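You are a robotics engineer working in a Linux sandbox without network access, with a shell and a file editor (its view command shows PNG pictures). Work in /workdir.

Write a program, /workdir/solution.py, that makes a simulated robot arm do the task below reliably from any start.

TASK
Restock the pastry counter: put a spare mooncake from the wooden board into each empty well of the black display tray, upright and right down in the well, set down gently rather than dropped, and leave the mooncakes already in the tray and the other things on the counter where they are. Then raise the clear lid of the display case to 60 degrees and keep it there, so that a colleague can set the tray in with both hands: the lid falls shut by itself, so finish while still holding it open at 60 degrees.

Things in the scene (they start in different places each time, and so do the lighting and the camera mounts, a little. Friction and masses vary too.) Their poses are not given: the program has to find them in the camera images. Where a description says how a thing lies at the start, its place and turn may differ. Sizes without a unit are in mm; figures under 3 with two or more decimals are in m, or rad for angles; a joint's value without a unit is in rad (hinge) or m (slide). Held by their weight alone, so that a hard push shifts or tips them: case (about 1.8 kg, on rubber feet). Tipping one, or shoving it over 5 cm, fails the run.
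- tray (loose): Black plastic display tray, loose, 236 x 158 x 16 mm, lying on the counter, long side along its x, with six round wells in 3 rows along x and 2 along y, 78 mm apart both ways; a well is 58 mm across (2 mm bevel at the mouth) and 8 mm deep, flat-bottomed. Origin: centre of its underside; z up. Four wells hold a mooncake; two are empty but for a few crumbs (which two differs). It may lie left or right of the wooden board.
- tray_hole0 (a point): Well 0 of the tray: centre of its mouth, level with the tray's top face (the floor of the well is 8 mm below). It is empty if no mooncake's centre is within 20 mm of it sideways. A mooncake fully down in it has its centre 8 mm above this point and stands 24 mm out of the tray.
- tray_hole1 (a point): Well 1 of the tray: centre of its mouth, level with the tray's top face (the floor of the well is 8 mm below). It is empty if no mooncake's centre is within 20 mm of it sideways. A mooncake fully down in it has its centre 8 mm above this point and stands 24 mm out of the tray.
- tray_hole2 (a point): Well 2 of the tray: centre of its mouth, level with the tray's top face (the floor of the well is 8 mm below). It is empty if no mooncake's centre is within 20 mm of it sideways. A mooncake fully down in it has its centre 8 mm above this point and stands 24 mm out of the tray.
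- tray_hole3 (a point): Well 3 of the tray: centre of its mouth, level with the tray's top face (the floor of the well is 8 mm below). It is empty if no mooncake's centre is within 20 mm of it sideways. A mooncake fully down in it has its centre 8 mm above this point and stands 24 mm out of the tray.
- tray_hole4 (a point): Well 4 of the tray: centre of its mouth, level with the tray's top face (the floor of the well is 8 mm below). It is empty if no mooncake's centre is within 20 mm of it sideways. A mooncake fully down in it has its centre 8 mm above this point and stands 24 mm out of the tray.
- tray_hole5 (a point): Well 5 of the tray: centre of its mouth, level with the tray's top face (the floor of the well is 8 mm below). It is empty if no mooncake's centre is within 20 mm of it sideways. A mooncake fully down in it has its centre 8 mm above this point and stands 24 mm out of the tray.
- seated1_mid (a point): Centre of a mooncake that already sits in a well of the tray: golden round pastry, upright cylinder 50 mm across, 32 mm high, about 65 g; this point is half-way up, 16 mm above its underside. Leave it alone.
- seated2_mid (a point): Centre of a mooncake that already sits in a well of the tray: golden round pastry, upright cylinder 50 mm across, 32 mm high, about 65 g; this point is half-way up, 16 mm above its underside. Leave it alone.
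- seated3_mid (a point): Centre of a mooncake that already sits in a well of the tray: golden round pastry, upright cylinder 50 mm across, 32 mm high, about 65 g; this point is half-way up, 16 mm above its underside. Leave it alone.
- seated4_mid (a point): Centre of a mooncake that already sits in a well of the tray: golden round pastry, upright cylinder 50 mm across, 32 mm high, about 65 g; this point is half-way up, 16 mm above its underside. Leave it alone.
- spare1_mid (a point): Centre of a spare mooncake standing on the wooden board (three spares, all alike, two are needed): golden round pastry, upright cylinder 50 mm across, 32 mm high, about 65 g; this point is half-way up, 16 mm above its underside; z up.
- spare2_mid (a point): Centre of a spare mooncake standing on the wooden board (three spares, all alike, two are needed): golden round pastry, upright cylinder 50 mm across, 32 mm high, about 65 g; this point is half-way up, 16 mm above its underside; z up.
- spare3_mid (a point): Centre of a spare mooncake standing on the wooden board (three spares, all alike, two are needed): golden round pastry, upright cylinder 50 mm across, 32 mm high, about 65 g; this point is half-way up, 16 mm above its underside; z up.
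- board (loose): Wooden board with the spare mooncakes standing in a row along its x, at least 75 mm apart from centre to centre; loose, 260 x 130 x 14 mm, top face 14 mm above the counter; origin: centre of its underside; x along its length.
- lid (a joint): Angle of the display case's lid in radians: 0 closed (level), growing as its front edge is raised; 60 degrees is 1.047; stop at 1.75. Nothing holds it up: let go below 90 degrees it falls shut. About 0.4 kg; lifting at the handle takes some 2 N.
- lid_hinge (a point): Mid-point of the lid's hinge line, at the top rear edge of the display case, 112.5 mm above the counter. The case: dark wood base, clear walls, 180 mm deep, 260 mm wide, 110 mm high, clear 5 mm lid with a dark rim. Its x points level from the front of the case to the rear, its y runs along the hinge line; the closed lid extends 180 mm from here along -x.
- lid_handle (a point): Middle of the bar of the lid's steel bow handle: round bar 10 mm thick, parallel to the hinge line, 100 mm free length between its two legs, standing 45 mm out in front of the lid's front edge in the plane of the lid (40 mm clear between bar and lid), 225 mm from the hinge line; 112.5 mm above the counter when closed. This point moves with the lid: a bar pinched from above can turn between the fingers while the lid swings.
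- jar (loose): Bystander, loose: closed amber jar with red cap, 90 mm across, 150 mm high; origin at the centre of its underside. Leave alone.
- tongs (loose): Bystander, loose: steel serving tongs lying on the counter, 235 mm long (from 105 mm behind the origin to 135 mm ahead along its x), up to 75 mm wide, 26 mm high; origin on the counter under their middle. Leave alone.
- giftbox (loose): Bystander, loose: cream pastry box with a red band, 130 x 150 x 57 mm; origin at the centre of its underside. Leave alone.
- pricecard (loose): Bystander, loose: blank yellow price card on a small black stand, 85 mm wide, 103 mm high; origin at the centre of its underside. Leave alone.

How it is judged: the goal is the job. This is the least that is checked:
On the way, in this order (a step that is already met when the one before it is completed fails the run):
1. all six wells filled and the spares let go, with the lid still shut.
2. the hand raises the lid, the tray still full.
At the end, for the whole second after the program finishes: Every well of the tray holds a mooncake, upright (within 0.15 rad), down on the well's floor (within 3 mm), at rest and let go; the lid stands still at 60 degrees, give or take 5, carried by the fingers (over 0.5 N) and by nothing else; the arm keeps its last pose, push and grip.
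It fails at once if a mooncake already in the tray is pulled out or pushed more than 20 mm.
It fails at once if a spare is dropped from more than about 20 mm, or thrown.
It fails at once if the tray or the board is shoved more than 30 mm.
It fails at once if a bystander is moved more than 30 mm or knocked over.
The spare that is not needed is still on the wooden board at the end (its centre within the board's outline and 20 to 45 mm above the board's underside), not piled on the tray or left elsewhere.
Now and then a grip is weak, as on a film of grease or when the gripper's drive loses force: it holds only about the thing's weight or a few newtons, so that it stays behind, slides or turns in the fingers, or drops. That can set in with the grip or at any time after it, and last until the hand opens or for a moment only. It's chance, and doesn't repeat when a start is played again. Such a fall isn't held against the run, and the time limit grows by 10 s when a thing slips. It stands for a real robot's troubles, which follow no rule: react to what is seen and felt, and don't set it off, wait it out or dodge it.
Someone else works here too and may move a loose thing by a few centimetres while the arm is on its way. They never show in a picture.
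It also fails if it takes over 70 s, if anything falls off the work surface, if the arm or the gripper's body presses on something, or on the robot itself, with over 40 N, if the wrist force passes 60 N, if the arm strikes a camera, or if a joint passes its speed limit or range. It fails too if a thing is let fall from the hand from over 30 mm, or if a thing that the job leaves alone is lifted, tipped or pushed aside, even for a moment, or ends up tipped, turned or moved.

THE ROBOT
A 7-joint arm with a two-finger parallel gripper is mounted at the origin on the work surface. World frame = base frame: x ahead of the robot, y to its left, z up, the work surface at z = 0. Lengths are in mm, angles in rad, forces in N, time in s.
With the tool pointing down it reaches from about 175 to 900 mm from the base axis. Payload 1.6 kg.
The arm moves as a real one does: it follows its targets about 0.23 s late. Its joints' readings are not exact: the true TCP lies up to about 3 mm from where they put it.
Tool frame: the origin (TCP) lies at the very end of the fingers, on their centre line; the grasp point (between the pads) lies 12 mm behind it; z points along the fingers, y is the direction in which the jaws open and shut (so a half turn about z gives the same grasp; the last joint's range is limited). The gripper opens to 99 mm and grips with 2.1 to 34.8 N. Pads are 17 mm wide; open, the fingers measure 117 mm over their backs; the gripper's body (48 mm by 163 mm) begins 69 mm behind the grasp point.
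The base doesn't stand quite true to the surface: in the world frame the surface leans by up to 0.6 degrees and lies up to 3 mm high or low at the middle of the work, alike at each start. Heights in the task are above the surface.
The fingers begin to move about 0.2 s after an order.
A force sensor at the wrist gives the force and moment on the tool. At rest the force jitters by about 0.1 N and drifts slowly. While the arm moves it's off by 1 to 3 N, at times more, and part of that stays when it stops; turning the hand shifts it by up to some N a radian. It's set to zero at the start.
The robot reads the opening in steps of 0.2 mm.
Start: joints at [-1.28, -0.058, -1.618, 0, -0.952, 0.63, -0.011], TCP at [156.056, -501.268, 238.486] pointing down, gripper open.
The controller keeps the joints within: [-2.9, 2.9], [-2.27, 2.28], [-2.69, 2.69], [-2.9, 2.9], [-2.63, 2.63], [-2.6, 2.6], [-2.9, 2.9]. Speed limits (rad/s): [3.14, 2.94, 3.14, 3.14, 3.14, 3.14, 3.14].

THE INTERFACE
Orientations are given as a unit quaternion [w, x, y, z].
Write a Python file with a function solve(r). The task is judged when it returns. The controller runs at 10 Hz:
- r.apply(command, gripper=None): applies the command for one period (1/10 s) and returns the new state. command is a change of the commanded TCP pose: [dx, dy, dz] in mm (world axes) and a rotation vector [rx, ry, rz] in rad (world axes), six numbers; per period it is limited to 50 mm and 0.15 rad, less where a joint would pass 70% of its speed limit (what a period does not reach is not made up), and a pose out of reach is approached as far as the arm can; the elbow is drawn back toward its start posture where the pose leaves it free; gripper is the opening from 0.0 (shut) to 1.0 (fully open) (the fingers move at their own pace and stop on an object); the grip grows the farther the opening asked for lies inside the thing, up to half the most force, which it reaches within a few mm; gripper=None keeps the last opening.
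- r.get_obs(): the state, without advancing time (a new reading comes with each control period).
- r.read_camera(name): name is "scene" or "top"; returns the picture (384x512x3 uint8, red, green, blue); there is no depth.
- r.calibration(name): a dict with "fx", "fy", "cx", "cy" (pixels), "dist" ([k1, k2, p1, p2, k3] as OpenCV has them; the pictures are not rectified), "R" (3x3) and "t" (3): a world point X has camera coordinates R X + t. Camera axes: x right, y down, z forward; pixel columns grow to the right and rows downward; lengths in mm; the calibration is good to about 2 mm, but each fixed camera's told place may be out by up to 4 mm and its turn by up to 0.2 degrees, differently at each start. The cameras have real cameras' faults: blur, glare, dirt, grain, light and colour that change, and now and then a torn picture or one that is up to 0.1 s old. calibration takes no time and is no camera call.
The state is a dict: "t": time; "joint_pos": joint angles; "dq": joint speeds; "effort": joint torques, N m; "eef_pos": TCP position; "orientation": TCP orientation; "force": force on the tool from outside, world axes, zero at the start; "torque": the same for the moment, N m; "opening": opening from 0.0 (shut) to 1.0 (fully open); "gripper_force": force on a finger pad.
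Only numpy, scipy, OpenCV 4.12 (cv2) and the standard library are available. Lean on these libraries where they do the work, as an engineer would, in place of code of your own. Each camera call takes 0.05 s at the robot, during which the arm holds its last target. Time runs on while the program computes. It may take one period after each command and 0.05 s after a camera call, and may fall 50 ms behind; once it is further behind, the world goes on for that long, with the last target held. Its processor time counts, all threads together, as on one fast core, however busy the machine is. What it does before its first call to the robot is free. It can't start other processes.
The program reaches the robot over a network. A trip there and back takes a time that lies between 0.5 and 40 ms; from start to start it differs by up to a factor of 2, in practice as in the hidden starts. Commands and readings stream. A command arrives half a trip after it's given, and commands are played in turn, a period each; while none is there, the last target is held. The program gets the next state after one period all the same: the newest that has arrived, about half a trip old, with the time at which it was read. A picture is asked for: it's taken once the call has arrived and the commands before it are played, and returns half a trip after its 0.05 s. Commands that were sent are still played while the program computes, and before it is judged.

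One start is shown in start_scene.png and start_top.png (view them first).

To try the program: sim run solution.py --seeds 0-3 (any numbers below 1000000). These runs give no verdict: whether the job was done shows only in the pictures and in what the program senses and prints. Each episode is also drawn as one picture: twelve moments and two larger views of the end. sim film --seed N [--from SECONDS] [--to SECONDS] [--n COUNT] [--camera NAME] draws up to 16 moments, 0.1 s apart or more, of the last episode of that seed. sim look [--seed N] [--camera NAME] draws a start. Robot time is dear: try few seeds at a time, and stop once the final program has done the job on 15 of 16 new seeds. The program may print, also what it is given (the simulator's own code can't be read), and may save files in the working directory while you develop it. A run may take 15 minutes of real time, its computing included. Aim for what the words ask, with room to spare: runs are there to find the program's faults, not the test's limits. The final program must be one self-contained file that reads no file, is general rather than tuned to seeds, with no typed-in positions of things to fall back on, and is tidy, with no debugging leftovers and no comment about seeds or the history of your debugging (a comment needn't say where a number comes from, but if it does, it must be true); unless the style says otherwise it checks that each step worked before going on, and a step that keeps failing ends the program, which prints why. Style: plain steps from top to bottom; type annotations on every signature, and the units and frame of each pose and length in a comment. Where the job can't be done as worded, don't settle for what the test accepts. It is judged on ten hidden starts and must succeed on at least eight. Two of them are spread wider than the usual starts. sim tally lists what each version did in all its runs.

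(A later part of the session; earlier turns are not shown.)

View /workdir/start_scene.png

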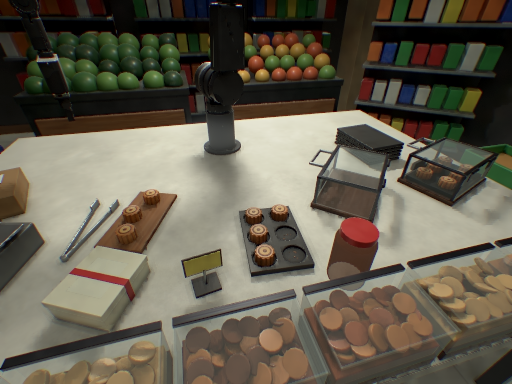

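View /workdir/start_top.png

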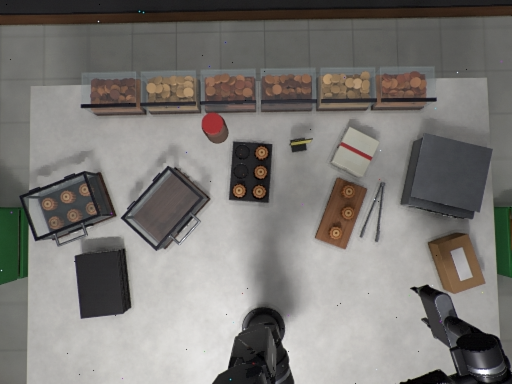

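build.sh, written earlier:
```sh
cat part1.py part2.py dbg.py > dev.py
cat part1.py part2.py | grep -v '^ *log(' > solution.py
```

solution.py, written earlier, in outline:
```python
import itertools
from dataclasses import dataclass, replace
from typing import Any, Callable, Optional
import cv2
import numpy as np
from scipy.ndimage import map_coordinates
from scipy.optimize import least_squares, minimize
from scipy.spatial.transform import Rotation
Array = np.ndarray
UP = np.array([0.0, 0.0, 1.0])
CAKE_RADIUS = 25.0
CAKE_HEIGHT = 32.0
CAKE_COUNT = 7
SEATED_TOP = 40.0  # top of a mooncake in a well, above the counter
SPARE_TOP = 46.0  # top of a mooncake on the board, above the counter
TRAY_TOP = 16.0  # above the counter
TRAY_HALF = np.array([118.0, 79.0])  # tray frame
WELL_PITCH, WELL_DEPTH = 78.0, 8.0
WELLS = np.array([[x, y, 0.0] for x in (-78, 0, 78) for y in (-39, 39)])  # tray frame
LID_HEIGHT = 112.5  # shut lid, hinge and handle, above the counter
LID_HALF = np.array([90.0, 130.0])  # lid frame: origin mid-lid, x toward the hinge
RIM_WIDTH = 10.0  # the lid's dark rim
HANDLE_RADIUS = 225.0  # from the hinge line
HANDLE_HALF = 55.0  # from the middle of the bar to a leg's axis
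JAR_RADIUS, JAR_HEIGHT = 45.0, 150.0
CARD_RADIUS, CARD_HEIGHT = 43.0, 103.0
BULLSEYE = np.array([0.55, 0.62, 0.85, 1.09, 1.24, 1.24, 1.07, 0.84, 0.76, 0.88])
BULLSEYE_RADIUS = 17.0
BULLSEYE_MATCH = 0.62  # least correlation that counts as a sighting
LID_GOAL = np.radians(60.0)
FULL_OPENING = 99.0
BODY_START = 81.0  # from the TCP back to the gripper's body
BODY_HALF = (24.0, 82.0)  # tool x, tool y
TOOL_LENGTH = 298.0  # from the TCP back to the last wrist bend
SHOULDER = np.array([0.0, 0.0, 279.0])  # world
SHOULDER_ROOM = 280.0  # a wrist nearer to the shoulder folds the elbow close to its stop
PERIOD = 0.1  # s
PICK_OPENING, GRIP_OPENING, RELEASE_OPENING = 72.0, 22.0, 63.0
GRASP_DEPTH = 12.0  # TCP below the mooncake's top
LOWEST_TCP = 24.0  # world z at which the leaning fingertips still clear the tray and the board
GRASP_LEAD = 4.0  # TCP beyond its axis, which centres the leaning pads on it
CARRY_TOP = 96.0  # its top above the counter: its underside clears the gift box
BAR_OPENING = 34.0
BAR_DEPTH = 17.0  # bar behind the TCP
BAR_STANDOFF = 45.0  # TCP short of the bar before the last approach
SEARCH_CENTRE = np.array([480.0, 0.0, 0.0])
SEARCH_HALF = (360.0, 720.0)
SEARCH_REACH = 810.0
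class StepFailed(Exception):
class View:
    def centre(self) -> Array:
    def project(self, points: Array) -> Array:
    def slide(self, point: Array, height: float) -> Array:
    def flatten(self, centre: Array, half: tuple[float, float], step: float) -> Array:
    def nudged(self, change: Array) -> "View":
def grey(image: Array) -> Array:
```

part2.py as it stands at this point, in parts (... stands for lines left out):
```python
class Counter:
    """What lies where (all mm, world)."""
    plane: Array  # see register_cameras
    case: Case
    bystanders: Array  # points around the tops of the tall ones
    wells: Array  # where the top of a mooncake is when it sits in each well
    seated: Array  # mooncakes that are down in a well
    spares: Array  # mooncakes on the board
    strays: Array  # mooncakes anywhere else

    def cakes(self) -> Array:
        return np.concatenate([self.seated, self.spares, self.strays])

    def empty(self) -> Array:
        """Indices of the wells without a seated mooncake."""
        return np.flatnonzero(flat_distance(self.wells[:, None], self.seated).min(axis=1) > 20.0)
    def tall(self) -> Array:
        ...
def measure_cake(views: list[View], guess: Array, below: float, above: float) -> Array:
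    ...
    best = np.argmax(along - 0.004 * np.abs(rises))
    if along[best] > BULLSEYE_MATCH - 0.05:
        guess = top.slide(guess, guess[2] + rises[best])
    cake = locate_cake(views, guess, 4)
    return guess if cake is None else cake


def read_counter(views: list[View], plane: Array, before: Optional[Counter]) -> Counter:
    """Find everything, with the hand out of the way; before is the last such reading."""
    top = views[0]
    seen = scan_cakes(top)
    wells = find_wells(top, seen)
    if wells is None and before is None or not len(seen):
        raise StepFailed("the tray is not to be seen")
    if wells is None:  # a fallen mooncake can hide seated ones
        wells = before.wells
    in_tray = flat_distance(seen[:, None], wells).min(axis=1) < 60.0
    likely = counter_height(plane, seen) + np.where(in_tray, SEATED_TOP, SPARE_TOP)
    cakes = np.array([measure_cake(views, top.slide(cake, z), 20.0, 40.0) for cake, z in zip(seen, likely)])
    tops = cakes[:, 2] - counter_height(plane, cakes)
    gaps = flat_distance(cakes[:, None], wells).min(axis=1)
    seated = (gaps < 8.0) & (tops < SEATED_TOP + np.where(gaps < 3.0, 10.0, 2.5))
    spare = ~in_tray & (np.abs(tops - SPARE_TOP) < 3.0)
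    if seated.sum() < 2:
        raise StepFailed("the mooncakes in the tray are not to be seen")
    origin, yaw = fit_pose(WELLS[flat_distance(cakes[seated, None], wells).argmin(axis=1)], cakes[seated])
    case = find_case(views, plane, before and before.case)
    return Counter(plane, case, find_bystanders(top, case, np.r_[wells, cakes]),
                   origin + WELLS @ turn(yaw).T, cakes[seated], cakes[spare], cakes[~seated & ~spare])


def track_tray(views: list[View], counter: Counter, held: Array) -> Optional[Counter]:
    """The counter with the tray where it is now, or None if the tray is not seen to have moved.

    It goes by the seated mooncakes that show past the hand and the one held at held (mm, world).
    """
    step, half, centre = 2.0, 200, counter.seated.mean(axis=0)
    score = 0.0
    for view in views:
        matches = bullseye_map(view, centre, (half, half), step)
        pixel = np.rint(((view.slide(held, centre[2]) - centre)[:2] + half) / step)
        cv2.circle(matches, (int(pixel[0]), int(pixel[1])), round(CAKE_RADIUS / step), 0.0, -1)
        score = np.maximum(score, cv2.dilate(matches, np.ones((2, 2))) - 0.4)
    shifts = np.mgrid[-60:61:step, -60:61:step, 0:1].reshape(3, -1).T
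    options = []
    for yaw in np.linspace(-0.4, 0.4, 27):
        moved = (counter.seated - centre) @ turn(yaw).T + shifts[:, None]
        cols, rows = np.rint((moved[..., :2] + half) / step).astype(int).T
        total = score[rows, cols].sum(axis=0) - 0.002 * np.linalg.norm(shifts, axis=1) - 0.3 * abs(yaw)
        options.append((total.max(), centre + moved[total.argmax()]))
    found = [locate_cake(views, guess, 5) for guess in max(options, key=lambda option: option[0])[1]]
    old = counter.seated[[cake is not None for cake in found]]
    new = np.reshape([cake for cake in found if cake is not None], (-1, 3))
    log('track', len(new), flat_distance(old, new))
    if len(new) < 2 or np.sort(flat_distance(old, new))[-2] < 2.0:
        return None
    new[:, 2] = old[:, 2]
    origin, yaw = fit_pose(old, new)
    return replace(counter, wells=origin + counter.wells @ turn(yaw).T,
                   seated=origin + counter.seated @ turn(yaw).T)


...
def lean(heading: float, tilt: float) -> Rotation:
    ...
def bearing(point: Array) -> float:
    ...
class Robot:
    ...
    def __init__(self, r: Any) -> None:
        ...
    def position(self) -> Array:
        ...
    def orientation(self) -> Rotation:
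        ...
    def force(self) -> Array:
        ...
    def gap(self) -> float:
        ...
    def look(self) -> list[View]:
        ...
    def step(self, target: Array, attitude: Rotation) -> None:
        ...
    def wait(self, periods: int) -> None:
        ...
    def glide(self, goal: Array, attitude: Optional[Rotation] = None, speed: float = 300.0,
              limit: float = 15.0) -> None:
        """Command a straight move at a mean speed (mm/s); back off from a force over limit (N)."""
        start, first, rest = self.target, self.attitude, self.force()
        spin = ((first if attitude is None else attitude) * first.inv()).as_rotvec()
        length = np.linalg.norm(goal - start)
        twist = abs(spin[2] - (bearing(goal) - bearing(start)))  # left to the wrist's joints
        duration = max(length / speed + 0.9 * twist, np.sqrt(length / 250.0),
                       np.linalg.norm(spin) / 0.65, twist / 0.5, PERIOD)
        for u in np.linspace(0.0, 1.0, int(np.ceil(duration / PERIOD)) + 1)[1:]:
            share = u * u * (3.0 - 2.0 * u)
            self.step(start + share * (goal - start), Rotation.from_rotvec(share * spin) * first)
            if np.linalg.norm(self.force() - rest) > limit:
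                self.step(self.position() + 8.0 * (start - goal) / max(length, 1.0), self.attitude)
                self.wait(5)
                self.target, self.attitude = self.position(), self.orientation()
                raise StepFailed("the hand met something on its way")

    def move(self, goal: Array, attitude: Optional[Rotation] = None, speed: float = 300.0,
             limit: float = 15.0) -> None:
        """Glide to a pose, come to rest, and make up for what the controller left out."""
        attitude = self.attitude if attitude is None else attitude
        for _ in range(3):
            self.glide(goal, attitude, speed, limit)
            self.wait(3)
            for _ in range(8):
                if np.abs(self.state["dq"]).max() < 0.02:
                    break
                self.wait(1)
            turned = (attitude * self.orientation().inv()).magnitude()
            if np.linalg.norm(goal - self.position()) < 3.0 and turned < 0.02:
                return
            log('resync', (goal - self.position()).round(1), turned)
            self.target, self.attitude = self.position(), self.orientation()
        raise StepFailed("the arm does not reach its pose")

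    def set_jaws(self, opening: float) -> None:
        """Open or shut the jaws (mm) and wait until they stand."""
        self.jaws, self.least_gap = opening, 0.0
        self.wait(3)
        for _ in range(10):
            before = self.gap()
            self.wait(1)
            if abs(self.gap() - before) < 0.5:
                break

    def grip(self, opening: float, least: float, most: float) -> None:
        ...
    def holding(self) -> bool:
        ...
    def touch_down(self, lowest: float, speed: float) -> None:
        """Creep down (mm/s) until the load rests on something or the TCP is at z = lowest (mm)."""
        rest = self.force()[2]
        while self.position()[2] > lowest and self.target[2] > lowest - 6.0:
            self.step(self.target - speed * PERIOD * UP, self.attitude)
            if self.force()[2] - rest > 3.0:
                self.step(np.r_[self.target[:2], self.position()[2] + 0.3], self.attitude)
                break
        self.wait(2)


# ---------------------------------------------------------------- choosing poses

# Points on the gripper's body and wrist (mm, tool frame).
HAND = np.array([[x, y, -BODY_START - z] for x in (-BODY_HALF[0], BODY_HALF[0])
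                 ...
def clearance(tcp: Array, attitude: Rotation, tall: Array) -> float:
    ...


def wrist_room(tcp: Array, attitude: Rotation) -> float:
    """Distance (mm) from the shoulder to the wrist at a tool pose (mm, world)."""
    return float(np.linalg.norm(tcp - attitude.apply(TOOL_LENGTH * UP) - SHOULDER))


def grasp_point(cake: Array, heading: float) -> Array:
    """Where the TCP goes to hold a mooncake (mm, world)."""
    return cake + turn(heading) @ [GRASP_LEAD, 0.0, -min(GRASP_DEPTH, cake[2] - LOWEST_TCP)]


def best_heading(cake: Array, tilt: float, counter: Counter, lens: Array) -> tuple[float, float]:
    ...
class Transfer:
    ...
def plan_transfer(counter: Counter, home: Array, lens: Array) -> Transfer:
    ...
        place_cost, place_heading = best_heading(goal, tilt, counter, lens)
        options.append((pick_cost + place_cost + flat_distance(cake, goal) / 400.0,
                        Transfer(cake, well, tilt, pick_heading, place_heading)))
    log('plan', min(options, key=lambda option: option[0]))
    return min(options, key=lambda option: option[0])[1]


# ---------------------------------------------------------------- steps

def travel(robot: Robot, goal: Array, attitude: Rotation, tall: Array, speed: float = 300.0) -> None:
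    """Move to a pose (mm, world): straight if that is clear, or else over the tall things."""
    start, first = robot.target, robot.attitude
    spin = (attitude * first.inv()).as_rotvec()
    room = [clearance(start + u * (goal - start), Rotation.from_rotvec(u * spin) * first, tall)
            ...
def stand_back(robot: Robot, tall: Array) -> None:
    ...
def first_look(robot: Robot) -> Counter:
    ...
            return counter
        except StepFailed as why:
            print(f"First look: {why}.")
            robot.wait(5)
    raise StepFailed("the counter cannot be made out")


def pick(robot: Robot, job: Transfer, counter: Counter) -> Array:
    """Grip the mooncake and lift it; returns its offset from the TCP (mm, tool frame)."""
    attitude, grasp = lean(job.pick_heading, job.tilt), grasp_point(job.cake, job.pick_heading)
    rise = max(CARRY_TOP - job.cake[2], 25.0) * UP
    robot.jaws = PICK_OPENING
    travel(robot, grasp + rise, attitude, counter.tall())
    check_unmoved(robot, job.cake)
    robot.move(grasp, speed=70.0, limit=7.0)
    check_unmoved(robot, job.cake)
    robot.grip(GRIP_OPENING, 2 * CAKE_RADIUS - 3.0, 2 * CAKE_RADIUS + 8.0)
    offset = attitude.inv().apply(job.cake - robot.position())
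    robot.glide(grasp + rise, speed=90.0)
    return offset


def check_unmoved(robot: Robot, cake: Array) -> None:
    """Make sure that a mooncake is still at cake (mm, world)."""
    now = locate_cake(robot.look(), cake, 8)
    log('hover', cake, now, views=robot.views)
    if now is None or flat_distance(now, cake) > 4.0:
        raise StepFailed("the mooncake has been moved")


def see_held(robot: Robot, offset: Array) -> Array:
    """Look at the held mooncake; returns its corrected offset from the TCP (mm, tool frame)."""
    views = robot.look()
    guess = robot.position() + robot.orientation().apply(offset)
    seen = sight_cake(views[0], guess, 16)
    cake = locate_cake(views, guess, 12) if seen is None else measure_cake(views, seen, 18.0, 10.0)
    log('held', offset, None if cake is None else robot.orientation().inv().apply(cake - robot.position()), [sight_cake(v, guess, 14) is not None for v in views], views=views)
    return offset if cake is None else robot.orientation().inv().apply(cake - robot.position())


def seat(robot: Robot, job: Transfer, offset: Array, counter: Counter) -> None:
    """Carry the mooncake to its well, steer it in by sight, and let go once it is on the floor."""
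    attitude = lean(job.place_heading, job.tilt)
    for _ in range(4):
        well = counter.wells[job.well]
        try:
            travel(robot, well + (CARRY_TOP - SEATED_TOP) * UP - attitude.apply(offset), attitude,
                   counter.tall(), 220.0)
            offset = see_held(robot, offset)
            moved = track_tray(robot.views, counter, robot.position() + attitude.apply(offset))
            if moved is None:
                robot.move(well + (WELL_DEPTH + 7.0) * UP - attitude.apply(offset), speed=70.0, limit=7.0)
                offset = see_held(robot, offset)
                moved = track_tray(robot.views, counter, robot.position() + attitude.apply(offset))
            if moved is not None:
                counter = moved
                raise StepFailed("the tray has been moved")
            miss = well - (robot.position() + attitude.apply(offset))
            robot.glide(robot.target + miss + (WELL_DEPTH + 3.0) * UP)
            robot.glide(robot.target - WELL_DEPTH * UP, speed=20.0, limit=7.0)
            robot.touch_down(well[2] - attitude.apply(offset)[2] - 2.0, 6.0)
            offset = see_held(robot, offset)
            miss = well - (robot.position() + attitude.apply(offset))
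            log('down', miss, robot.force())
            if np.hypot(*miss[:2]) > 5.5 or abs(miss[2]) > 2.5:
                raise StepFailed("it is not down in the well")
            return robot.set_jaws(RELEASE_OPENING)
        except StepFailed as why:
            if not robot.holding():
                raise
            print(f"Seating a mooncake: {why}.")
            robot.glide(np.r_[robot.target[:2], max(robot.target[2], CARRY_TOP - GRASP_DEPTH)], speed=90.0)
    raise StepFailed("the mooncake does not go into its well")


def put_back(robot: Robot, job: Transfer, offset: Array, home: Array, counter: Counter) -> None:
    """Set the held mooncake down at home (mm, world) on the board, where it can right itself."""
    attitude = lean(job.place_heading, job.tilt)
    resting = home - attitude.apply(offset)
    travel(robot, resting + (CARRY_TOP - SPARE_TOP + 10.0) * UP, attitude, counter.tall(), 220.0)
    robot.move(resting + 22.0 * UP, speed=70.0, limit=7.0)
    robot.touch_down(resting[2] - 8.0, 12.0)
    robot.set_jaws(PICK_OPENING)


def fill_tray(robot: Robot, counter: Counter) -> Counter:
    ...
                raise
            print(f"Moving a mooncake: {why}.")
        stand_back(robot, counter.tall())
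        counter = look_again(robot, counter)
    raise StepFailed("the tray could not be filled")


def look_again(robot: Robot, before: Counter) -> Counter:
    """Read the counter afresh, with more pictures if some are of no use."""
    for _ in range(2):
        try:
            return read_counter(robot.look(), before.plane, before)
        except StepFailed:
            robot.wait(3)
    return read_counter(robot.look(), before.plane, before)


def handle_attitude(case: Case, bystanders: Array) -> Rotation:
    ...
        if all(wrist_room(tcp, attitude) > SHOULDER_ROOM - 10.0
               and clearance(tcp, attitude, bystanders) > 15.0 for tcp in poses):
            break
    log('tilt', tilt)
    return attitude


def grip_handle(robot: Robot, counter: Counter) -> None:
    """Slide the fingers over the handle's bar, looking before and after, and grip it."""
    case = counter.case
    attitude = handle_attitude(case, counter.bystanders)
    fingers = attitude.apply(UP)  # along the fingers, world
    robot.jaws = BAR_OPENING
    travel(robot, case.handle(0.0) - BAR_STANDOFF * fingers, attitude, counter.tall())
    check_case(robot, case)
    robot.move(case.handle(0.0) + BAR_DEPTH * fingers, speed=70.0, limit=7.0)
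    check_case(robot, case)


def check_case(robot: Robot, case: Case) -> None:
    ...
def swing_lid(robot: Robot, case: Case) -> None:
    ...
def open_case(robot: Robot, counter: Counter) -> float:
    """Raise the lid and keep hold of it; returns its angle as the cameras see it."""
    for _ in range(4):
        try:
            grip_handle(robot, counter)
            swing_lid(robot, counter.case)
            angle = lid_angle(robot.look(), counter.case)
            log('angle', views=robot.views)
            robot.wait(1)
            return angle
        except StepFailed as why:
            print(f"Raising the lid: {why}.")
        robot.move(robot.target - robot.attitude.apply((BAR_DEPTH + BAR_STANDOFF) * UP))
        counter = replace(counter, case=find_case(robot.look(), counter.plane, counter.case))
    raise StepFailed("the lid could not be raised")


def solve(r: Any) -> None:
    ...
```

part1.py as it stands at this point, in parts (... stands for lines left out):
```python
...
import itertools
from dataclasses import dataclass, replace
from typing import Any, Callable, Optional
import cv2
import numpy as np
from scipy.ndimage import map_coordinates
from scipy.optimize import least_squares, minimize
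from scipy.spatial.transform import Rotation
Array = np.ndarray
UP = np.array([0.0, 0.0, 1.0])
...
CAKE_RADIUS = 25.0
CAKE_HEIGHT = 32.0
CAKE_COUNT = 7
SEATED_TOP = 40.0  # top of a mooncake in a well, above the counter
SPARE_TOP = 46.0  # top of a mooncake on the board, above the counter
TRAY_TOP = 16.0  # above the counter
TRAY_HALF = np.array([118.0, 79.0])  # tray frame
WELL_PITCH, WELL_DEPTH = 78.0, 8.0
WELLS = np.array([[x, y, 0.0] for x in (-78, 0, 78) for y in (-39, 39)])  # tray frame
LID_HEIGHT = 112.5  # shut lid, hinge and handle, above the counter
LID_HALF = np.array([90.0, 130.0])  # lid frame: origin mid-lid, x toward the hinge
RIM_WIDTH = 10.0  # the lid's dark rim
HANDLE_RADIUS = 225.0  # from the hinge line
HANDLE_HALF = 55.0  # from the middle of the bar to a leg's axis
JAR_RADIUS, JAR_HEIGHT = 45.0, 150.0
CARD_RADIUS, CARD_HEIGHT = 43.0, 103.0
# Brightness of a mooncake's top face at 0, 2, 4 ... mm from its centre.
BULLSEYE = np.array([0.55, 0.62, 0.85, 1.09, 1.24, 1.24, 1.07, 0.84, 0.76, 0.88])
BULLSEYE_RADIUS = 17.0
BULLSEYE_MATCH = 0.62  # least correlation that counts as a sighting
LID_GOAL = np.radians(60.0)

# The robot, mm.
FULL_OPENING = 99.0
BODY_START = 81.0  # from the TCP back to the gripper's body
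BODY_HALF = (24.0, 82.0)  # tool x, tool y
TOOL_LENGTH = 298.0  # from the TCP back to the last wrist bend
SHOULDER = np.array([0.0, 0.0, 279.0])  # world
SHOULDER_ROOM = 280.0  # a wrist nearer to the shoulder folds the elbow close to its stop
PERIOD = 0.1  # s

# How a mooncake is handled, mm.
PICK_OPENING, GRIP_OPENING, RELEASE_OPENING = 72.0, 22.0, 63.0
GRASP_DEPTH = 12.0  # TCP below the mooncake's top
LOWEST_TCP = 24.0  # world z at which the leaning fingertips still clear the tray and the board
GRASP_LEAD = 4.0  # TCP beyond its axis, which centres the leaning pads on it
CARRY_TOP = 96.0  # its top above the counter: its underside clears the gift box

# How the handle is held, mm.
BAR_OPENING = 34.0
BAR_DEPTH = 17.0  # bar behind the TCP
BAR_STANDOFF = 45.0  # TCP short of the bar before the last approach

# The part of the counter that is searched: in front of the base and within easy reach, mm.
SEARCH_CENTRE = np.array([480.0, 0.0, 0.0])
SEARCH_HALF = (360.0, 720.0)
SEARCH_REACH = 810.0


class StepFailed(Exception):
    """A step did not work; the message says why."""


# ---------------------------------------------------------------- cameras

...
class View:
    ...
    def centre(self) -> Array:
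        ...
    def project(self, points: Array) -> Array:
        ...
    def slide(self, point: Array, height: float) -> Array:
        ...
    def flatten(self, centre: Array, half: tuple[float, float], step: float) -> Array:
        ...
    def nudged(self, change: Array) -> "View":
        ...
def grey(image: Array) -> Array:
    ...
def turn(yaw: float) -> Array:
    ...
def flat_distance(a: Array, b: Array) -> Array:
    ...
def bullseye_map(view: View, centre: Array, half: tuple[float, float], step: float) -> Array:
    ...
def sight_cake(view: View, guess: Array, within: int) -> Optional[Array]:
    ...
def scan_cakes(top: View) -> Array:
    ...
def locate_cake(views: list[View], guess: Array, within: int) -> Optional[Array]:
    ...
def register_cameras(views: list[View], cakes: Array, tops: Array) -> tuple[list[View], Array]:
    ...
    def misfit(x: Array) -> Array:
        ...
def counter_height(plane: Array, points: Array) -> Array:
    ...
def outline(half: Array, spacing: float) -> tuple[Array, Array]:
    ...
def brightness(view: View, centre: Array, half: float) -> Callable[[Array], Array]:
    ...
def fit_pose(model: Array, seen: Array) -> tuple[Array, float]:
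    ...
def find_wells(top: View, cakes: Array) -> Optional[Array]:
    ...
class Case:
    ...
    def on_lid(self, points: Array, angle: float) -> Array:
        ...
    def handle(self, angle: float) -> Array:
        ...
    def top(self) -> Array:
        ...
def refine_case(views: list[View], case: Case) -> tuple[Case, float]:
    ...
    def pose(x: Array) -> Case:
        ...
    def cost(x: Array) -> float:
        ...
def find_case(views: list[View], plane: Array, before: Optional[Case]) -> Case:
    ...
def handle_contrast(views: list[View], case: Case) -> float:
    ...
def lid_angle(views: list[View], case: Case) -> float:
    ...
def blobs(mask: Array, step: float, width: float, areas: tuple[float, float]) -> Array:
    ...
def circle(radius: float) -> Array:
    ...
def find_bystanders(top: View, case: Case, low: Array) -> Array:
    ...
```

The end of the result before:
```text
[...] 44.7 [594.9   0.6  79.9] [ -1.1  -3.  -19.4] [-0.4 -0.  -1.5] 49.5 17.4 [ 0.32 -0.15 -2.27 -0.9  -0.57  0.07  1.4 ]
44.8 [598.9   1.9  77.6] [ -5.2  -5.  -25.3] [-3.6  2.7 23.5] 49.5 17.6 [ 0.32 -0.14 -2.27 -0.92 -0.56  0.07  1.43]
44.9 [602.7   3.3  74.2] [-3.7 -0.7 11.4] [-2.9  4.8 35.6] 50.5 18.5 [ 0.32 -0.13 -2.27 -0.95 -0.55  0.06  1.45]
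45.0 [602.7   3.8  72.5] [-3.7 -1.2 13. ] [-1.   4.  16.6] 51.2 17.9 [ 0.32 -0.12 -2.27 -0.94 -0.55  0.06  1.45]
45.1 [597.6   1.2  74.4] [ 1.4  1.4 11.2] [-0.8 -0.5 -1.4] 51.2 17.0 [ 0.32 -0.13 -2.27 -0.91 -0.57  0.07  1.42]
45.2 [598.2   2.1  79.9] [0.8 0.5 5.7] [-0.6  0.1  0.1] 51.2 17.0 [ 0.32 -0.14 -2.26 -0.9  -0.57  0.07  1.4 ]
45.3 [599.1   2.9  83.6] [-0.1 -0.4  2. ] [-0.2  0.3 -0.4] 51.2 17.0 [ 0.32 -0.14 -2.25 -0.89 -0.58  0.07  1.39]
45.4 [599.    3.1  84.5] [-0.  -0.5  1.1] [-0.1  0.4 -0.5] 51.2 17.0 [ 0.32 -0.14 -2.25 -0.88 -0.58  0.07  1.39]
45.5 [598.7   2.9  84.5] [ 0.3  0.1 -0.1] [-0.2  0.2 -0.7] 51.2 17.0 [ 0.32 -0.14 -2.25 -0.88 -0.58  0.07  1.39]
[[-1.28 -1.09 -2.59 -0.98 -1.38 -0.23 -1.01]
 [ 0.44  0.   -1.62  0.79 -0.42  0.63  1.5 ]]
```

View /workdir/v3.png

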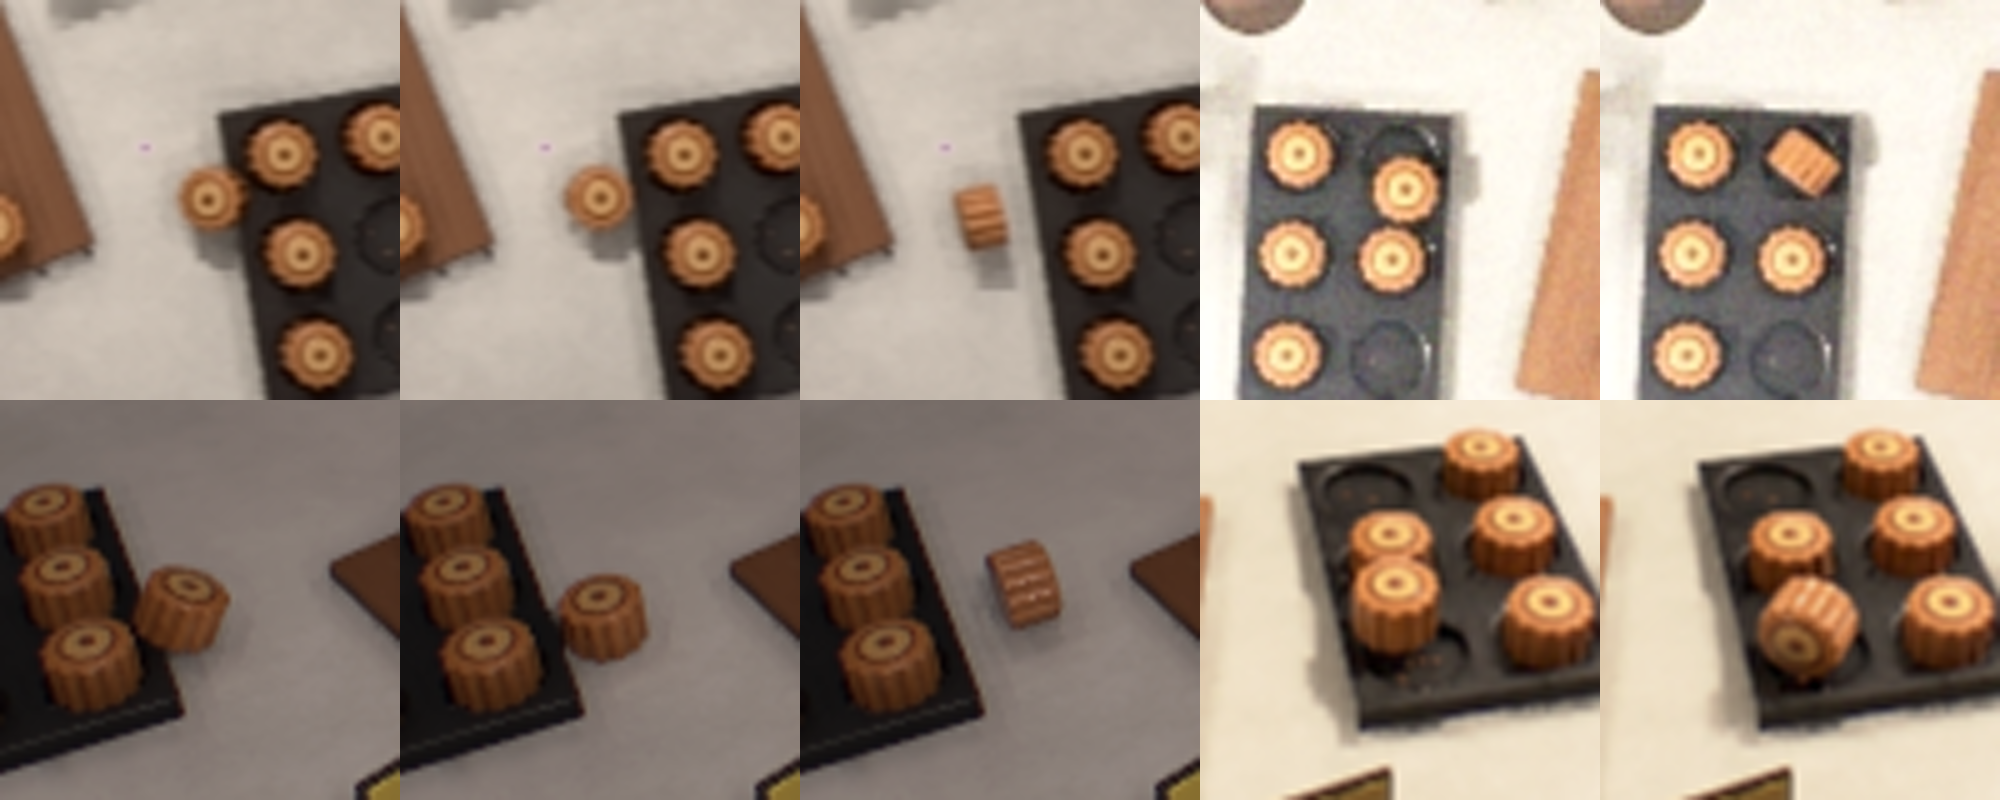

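```bash
cd /workdir; python3 - <<'E'
s=open('part2.py').read()
def rep(a,b):
    global s
    assert s.count(a)==1,(a,s.count(a)); s=s.replace(a,b)
rep('''    strays: Array  # mooncakes anywhere else
''','''    strays: Array  # mooncakes anywhere else that show their face
    golden: Array  # mask of the search area: the board and whatever else has a mooncake's colour
    toppled: Optional[tuple[Array, float]]  # see find_toppled
''')
rep('''def read_counter(views''','''def golden_mask(top: View, cakes: Array, without: Array) -> Array:
    """Mask of the search area where it has the colour of cakes, less those in without (mm, world)."""
    centre = SEARCH_CENTRE + CAKE_HEIGHT * UP
    flat = cv2.blur(top.flatten(centre, SEARCH_HALF, MASK_STEP).clip(0, None), (3, 3))
    warmth = (flat[..., 0] - flat[..., 2]) / (flat.sum(axis=2) + 90.0)

    def pixel(cake: Array) -> tuple[int, int]:
        col, row = ((top.slide(cake, centre[2]) - centre)[:2] + SEARCH_HALF) / MASK_STEP
        return round(col), round(row)

    pastry = np.median([cv2.getRectSubPix(warmth, (19, 19), pixel(cake)).mean() for cake in cakes])
    mask = (warmth > (pastry + np.median(warmth)) / 2).astype(np.uint8)
    for cake in without:
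        cv2.circle(mask, pixel(cake), round((CAKE_RADIUS + 4.0) / MASK_STEP), 0, -1)
    return mask


def find_toppled(top: View, fresh: Array, wells: Array) -> Optional[tuple[Array, float]]:
    """A mooncake on its side, in a mask of newly golden places.

    Returns the point that stands in for its top when it is gripped (mm, world) and the direction
    of its axis, which its flutes follow.
    """
    for spot in blobs(fresh, MASK_STEP, 20.0, (900, 3000)):
        spot = np.r_[spot, CAKE_HEIGHT]
        if np.hypot(*spot[:2]) > SEARCH_REACH or flat_distance(spot, wells).min() > 600.0:
            continue
        patch = grey(top.flatten(spot, (13, 13), 1.0))
        slope = cv2.Sobel(patch, -1, 1, 0) + 1j * cv2.Sobel(patch, -1, 0, 1)
        axis = float(np.angle(-(slope[2:-2, 2:-2] ** 2).sum()) / 2)
        under = 0.0 if tray_gap(spot, wells) > 0.0 else TRAY_TOP - WELL_DEPTH / 2
        return top.slide(spot, under + CAKE_RADIUS) + (GRASP_DEPTH - 5.0) * UP, axis
    return None


def tray_gap(points: Array, wells: Array) -> Array:
    """How far (mm) points lie outside the outline of the tray with these wells (mm, world)."""
    origin, yaw = fit_pose(WELLS, wells)
    return (np.abs((points - origin) @ turn(yaw))[..., :2] - TRAY_HALF).max(axis=-1)


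def read_counter(views''')
rep("if np.hypot(*spot[:2]) > SEARCH_REACH or flat_distance(spot, wells).min() > 600.0:","if np.hypot(*spot[:2]) > SEARCH_REACH:")
rep("in_tray = flat_distance(seen[:, None], wells).min(axis=1) < 60.0","in_tray = tray_gap(seen, wells) < CAKE_RADIUS")
rep('''    case = find_case(views, plane, before and before.case)
    return Counter(plane, case, find_bystanders(top, case, np.r_[wells, cakes]),
                   origin + WELLS @ turn(yaw).T, cakes[seated], cakes[spare], cakes[~seated & ~spare])
''','''    wells = origin + WELLS @ turn(yaw).T
    golden, toppled = golden_mask(top, cakes, cakes[~spare]), None
    if before is not None and len(cakes) < CAKE_COUNT:
        fresh = golden_mask(top, cakes, cakes) > cv2.dilate(before.golden, np.ones((5, 5)))
        golden, toppled = before.golden, find_toppled(top, fresh, wells)
    case = find_case(views, plane, before and before.case)
    return Counter(plane, case, find_bystanders(top, case, np.r_[wells, cakes]), wells,
                   cakes[seated], cakes[spare], cakes[~seated & ~spare], golden, toppled)
''')
rep("np.sort(flat_distance(old, new))[-2] < 2.0","np.median(flat_distance(old, new)) < 2.0")
rep('''    origin, yaw = fit_pose(old, new)
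''','''    origin, yaw = fit_pose(old, new)
    if len(new) > 3:  # the worst fit may be of a mooncake that is half hidden
        best = np.argsort(flat_distance(origin + old @ turn(yaw).T, new))[:-1]
        origin, yaw = fit_pose(old[best], new[best])
''')
rep("length / speed + 0.9 * twist","length / speed + 1.1 * twist")
rep('''            self.wait(3)
            for _ in range(8):
                if np.abs(self.state["dq"]).max() < 0.02:
                    break
                self.wait(1)
''','''            self.wait(2)
            for _ in range(8):
                before = self.position()
                self.wait(1)
                if np.linalg.norm(self.position() - before) < 0.5:
                    break
''')
a=s.index("def grasp_point(");b=s.index("# ---------------------------------------------------------------- steps")
s=s[:a]+'''def grasp_point(cake: Array, attitude: Rotation) -> Array:
    """Where the TCP goes to hold a mooncake at a tool orientation (mm, world)."""
    fingers = attitude.apply(UP)
    leaning = fingers * [1.0, 1.0, 0.0]
    lowest = LOWEST_FINGERTIP + PAD_HALF * np.linalg.norm(leaning)
    return cake + GRASP_LEAD * leaning - min(GRASP_DEPTH, cake[2] - lowest) * UP


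def crowding(cake: Array, attitude: Rotation, opening: float, counter: Counter) -> float:
    """Cost of a grasp at cake (mm, world) with the jaws opening mm wide: 0 if it has room to spare."""
    tcp, others, tall = grasp_point(cake, attitude), counter.cakes(), counter.tall()
    others = others[flat_distance(others, cake) > CAKE_RADIUS]
    tall = tall[np.argsort(flat_distance(tall, cake))[:50]]
    backs = [[x, y * (opening / 2 + 10.0), 0.0] for x in (-PAD_HALF, PAD_HALF) for y in (-1, 1)]
    finger_room = flat_distance((tcp + attitude.apply(backs))[:, None], others).min() - CAKE_RADIUS
    shortfalls = np.array([(12.0 - finger_room) / 6.0,
                           (SHOULDER_ROOM - wrist_room(tcp, attitude)) / 8.0,
                           (30.0 - clearance(tcp, attitude, tall)) / 5.0]).clip(0.0, None)
    return float(shortfalls @ shortfalls)


def best_lean(cake: Array, tilt: float, opening: float, counter: Counter, lens: Array) -> tuple[float, Rotation]:
    """Cost and tool orientation of the best grasp at cake (mm, world) with a given tilt.

    The hand leans so that the top camera's lens (mm, world) sees past it to the bullseye.
    """
    options = []
    for heading in bearing(cake) / 2 + np.linspace(-0.75, 0.75, 11):
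        attitude = lean(heading, tilt)
        face, sight = attitude.inv().apply([cake - grasp_point(cake, attitude), lens - cake])  # tool frame
        in_view = abs(face[0] - sight[0] * (BODY_START + face[2]) / sight[2]) - BODY_HALF[0]
        options.append((crowding(cake, attitude, opening, counter) + (max(26.0 - in_view, 0.0) / 8.0) ** 2
                        + 3.0 * (heading - 0.7 * bearing(cake)) ** 2, attitude))
    return min(options, key=lambda option: option[0])


@dataclass
class Transfer:
    """A move of one mooncake. The hand tilts alike at both ends, so an upright one stays upright."""
    cake: Array  # mm, world
    upright: bool
    well: Optional[int]  # index into Counter.wells; None puts it back on the board
    picking: Rotation  # tool orientation, world
    placing: Rotation  # tool orientation, world


def plan_toppled(counter: Counter, home: Array) -> Transfer:
    """Take a toppled mooncake from straight above, along or across its axis, to home (mm, world)."""
    cake, axis = counter.toppled

    def roomiest(point: Array, headings: Array) -> Rotation:
        near = (headings - bearing(point) + np.pi / 2) % np.pi - np.pi / 2 + bearing(point)
        return min((lean(heading, 0.0) for heading in near),
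                   key=lambda attitude: crowding(point, attitude, PICK_OPENING, counter))

    return Transfer(cake, False, None, roomiest(cake, axis + np.array([np.pi / 2, 0.0])),
                    roomiest(home, bearing(home) + np.array([0.0, 0.5, -0.5, 1.0, -1.0])))


def plan_transfer(counter: Counter, home: Array, lens: Array) -> Transfer:
    """The easiest next move of a mooncake; fallen ones go before spares.

    One that may stand askew, or is not needed, goes back to home (mm, world) on the board.
    """
    if counter.toppled is not None:
        return plan_toppled(counter, home)
    sources = counter.strays[:1] if len(counter.strays) else counter.spares
    if not len(sources):
        raise StepFailed("no spare mooncake is to be seen")
    goals = {well: counter.wells[well] for well in counter.empty()}
    level = abs(sources[0, 2] - counter_height(counter.plane, sources[0]) - CAKE_HEIGHT) < 1.5
    if len(counter.strays) and not (level and goals):
        goals = {None: home}
    options = []
    for tilt in (0.5, 0.62, 0.74):
        picks = [(cake, *best_lean(cake, tilt, PICK_OPENING, counter, lens)) for cake in sources]
        for well, goal in goals.items():
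            place_cost, placing = best_lean(goal, tilt, RELEASE_OPENING, counter, lens)
            options += [(pick_cost + place_cost + flat_distance(cake, goal) / 400.0,
                         Transfer(cake, True, well, picking, placing)) for cake, pick_cost, picking in picks]
    return min(options, key=lambda option: option[0])[1]


'''+s[b:]
a=s.index("def pick(");b=s.index("def see_held(")
s=s[:a]+'''def pick(robot: Robot, job: Transfer, counter: Counter) -> Array:
    """Grip the mooncake and lift it; returns its offset from the TCP (mm, tool frame)."""
    grasp = grasp_point(job.cake, job.picking)
    rise = max(CARRY_TOP - job.cake[2], 25.0) * UP
    robot.jaws = PICK_OPENING
    travel(robot, grasp + rise, job.picking, counter.tall())
    check_unmoved(robot, job)
    robot.move(grasp, speed=DESCENT_SPEED, limit=7.0)
    check_unmoved(robot, job)
    narrowest = 2 * CAKE_RADIUS if job.upright else CAKE_HEIGHT
    robot.grip(GRIP_OPENING, narrowest - 3.0, 2 * CAKE_RADIUS + 10.0)
    offset = job.picking.inv().apply(job.cake - robot.position())
    robot.glide(grasp + rise, speed=90.0)
    return offset


def check_unmoved(robot: Robot, job: Transfer) -> None:
    """Make sure that the mooncake is still where it was, if it has a bullseye to go by."""
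    if job.upright:
        now = locate_cake(robot.look(), job.cake, 8)
        log('hover', job.cake, now, views=robot.views)
        if now is None or flat_distance(now, job.cake) > 4.0:
            raise StepFailed("it is no longer where it was")


'''+s[b:]
rep('''    attitude = lean(job.place_heading, job.tilt)
    for _ in range(4):''','''    attitude = job.placing
    for _ in range(3):''')
rep("attitude.apply(offset), speed=70.0, limit=7.0)","attitude.apply(offset),\n                           speed=DESCENT_SPEED, limit=7.0)")
rep('raise StepFailed("the mooncake does not go into its well")','raise StepFailed("it does not go into its well")')
a=s.index("def put_back(");b=s.index("def look_again(")
s=s[:a]+'''def put_back(robot: Robot, attitude: Rotation, offset: Array, home: Array, counter: Counter) -> None:
    """Set the held mooncake down at home (mm, world) on the board, where it can right itself."""
    resting = home - attitude.apply(offset)
    travel(robot, resting + (CARRY_TOP - SPARE_TOP) * UP, attitude, counter.tall(), 220.0)
    robot.move(resting + 16.0 * UP, speed=DESCENT_SPEED, limit=7.0)
    robot.touch_down(resting[2] - 8.0, 12.0)
    robot.set_jaws(PICK_OPENING)


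def transfer(robot: Robot, job: Transfer, home: Array, counter: Counter) -> None:
    """Pick a mooncake and seat it; if it has no well, or will not go in, take it home (mm, world)."""
    offset = pick(robot, job, counter)
    if job.well is None:
        return put_back(robot, job.placing, offset, home, counter)
    try:
        seat(robot, job, offset, counter)
    except StepFailed:
        if robot.holding():
            put_back(robot, job.picking, see_held(robot, offset), home, counter)
        raise


def fill_tray(robot: Robot, counter: Counter) -> Counter:
    """Move mooncakes until a look shows all six wells filled and no mooncake astray."""
    home = counter.cakes()[-1]  # where the last spare was taken from, mm, world
    for moves in itertools.count():
        log('counter', len(counter.seated), len(counter.spares), counter.strays, counter.toppled, counter.empty(), views=robot.views)
        fallen = len(counter.strays) or counter.toppled is not None
        if not len(counter.empty()) and not fallen:
            return counter
        if moves == 8:
            raise StepFailed("the tray could not be filled")
        job = plan_transfer(counter, home, robot.views[0].centre())
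        log('plan', job.cake, job.well, job.picking.as_euler('ZYX'), job.placing.as_euler('ZYX'))
        if not fallen:
            home = job.cake
        try:
            transfer(robot, job, home, counter)
        except StepFailed as why:
            if robot.holding():
                raise
            print(f"Moving a mooncake: {why}.")
        stand_back(robot, counter.tall())
        counter = look_again(robot, counter)


'''+s[b:]
rep("def grip_handle(","def reach_handle(");rep("            grip_handle(","            reach_handle(");rep("looking before and after, and grip it.","looking before and after.")
rep("BAR_DEPTH * fingers, speed=70.0","BAR_DEPTH * fingers, speed=DESCENT_SPEED")
open('part2.py','w').write(s)
s=open('part1.py').read()
rep("GRASP_LEAD = 4.0  # TCP beyond its axis, which centres the leaning pads on it","GRASP_LEAD = 6.0  # times the sine of the tilt: TCP beyond its axis, which centres the pads on it")
rep("LOWEST_TCP = 24.0  # world z at which the leaning fingertips still clear the tray and the board","LOWEST_FINGERTIP = 19.0  # world z; clears the tray and the board")
rep("PERIOD = 0.1  # s\n","PERIOD = 0.1  # s\nDESCENT_SPEED = 55.0  # mm/s, wherever the fingers may meet something\n")
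rep("FULL_OPENING = 99.0\n","FULL_OPENING = 99.0\nPAD_HALF = 8.5  # tool x\n")
rep("SEARCH_REACH = 810.0\n","SEARCH_REACH = 810.0\nMASK_STEP = 2.0  # per pixel of the mask of golden things\n")
open('part1.py','w').write(s)
E
sh build.sh; cat > t5.py <<'E'
from solution import *
import pickle,time
np.set_printoptions(precision=1,suppress=True)
o=[]
for f in('data/run_216211421.pkl','data/run_216142412.pkl','data/run_216139690.pkl'):
    c=None
    for tag,t,a,v in pickle.load(open(f,'rb')):
        if tag=='counter':
            V=[View(*x[:4],x[4].astype(np.float32)) for x in v]
            if c is None:
                k=scan_cakes(V[0]);w=find_wells(V[0],k);_,pl=register_cameras(V,k,np.where(flat_distance(k[:,None],w).min(1)<20,40.,46.))
            t0=time.process_time();c=read_counter(V,pl,c);t1=time.process_time()
            print(f,round(t,1),len(c.seated),len(c.spares),c.strays,c.toppled,c.empty(),round(t1-t0,2))
            if c.toppled: o.append(np.hstack([grey(V[0].flatten(SEARCH_CENTRE+32*UP,SEARCH_HALF,2.)),golden_mask(V[0],c.cakes(),c.cakes())*150+c.golden*100])); u=((c.toppled[0]-SEARCH_CENTRE)[:2]+SEARCH_HALF)/2; d=30*np.array([np.cos(c.toppled[1]),np.sin(c.toppled[1])]); cv2.line(o[-1],tuple((u-d).astype(int).tolist()),tuple((u+d).astype(int).tolist()),255)
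cv2.imwrite('v.png',np.hstack([o[0],o[-1]]).clip(0,255).astype(np.uint8))
E
python3 t5.py; python3 - <<'E'
import pickle,glob
for f in sorted(glob.glob('/workdir/data/run_*')):
    S=[a for tag,t,a,v in pickle.load(open(f,'rb')) if tag=='step']
    print(f,[(round(a[0]['t'],1),round(a[0]['gripper_force'],1)) for a in S if 0.1<a[0]['gripper_force']<14][:12])
E
```

View /workdir/v.png

```text
data/run_216211421.pkl 0.0 4 3 [] None [0 2] 0.37
data/run_216211421.pkl 11.1 4 2 [[ 475.5 -204.4   41.3]] None [0 2] 0.34
data/run_216211421.pkl 19.3 4 2 [[ 476.9 -199.8   34.2]] None [0 2] 0.32
data/run_216211421.pkl 27.1 4 2 [[ 477.1 -197.5   34.1]] None [0 2] 0.33
data/run_216211421.pkl 36.5 4 2 [] (array([ 461. , -186.9,   32. ]), -1.41011381149292) [0 2] 0.35
data/run_216211421.pkl 44.0 4 2 [] (array([ 461. , -186.9,   32. ]), -1.4106700420379639) [0 2] 0.35
data/run_216211421.pkl 59.7 5 1 [] (array([ 461. , -186.9,   32. ]), -1.4123694896697998) [2] 0.36
data/run_216142412.pkl 0.0 4 3 [] None [0 4] 0.34
data/run_216142412.pkl 11.6 4 2 [[566.9  -4.1  49.4]] None [1 5] 0.36
data/run_216142412.pkl 19.4 4 2 [] None [1 5] 0.36
data/run_216142412.pkl 34.8 5 1 [] None [1] 0.36
data/run_216139690.pkl 0.0 4 3 [] None [2 4] 0.35
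data/run_216139690.pkl 11.6 5 2 [] None [2] 0.34
data/run_216139690.pkl 19.9 5 2 [] None [2] 0.33
data/run_216139690.pkl 34.9 6 1 [] None [] 0.33
/workdir/data/run_215588348.pkl []
/workdir/data/run_215726081.pkl []
/workdir/data/run_215732473.pkl []
/workdir/data/run_215733445.pkl []
/workdir/data/run_215734901.pkl []
/workdir/data/run_215816796.pkl []
/workdir/data/run_215816924.pkl []
/workdir/data/run_216139690.pkl [(40.4, 5.3), (40.5, 0.9), (40.6, 2.1)]
/workdir/data/run_216142412.pkl []
/workdir/data/run_216211421.pkl [(6.5, 10.5), (6.6, 9.8), (6.7, 9.8), (6.8, 9.8), (6.9, 9.8), (7.0, 9.8), (7.1, 9.8), (7.2, 9.8), (7.3, 9.8), (7.4, 9.8), (7.5, 9.8), (7.6, 9.8)]
```

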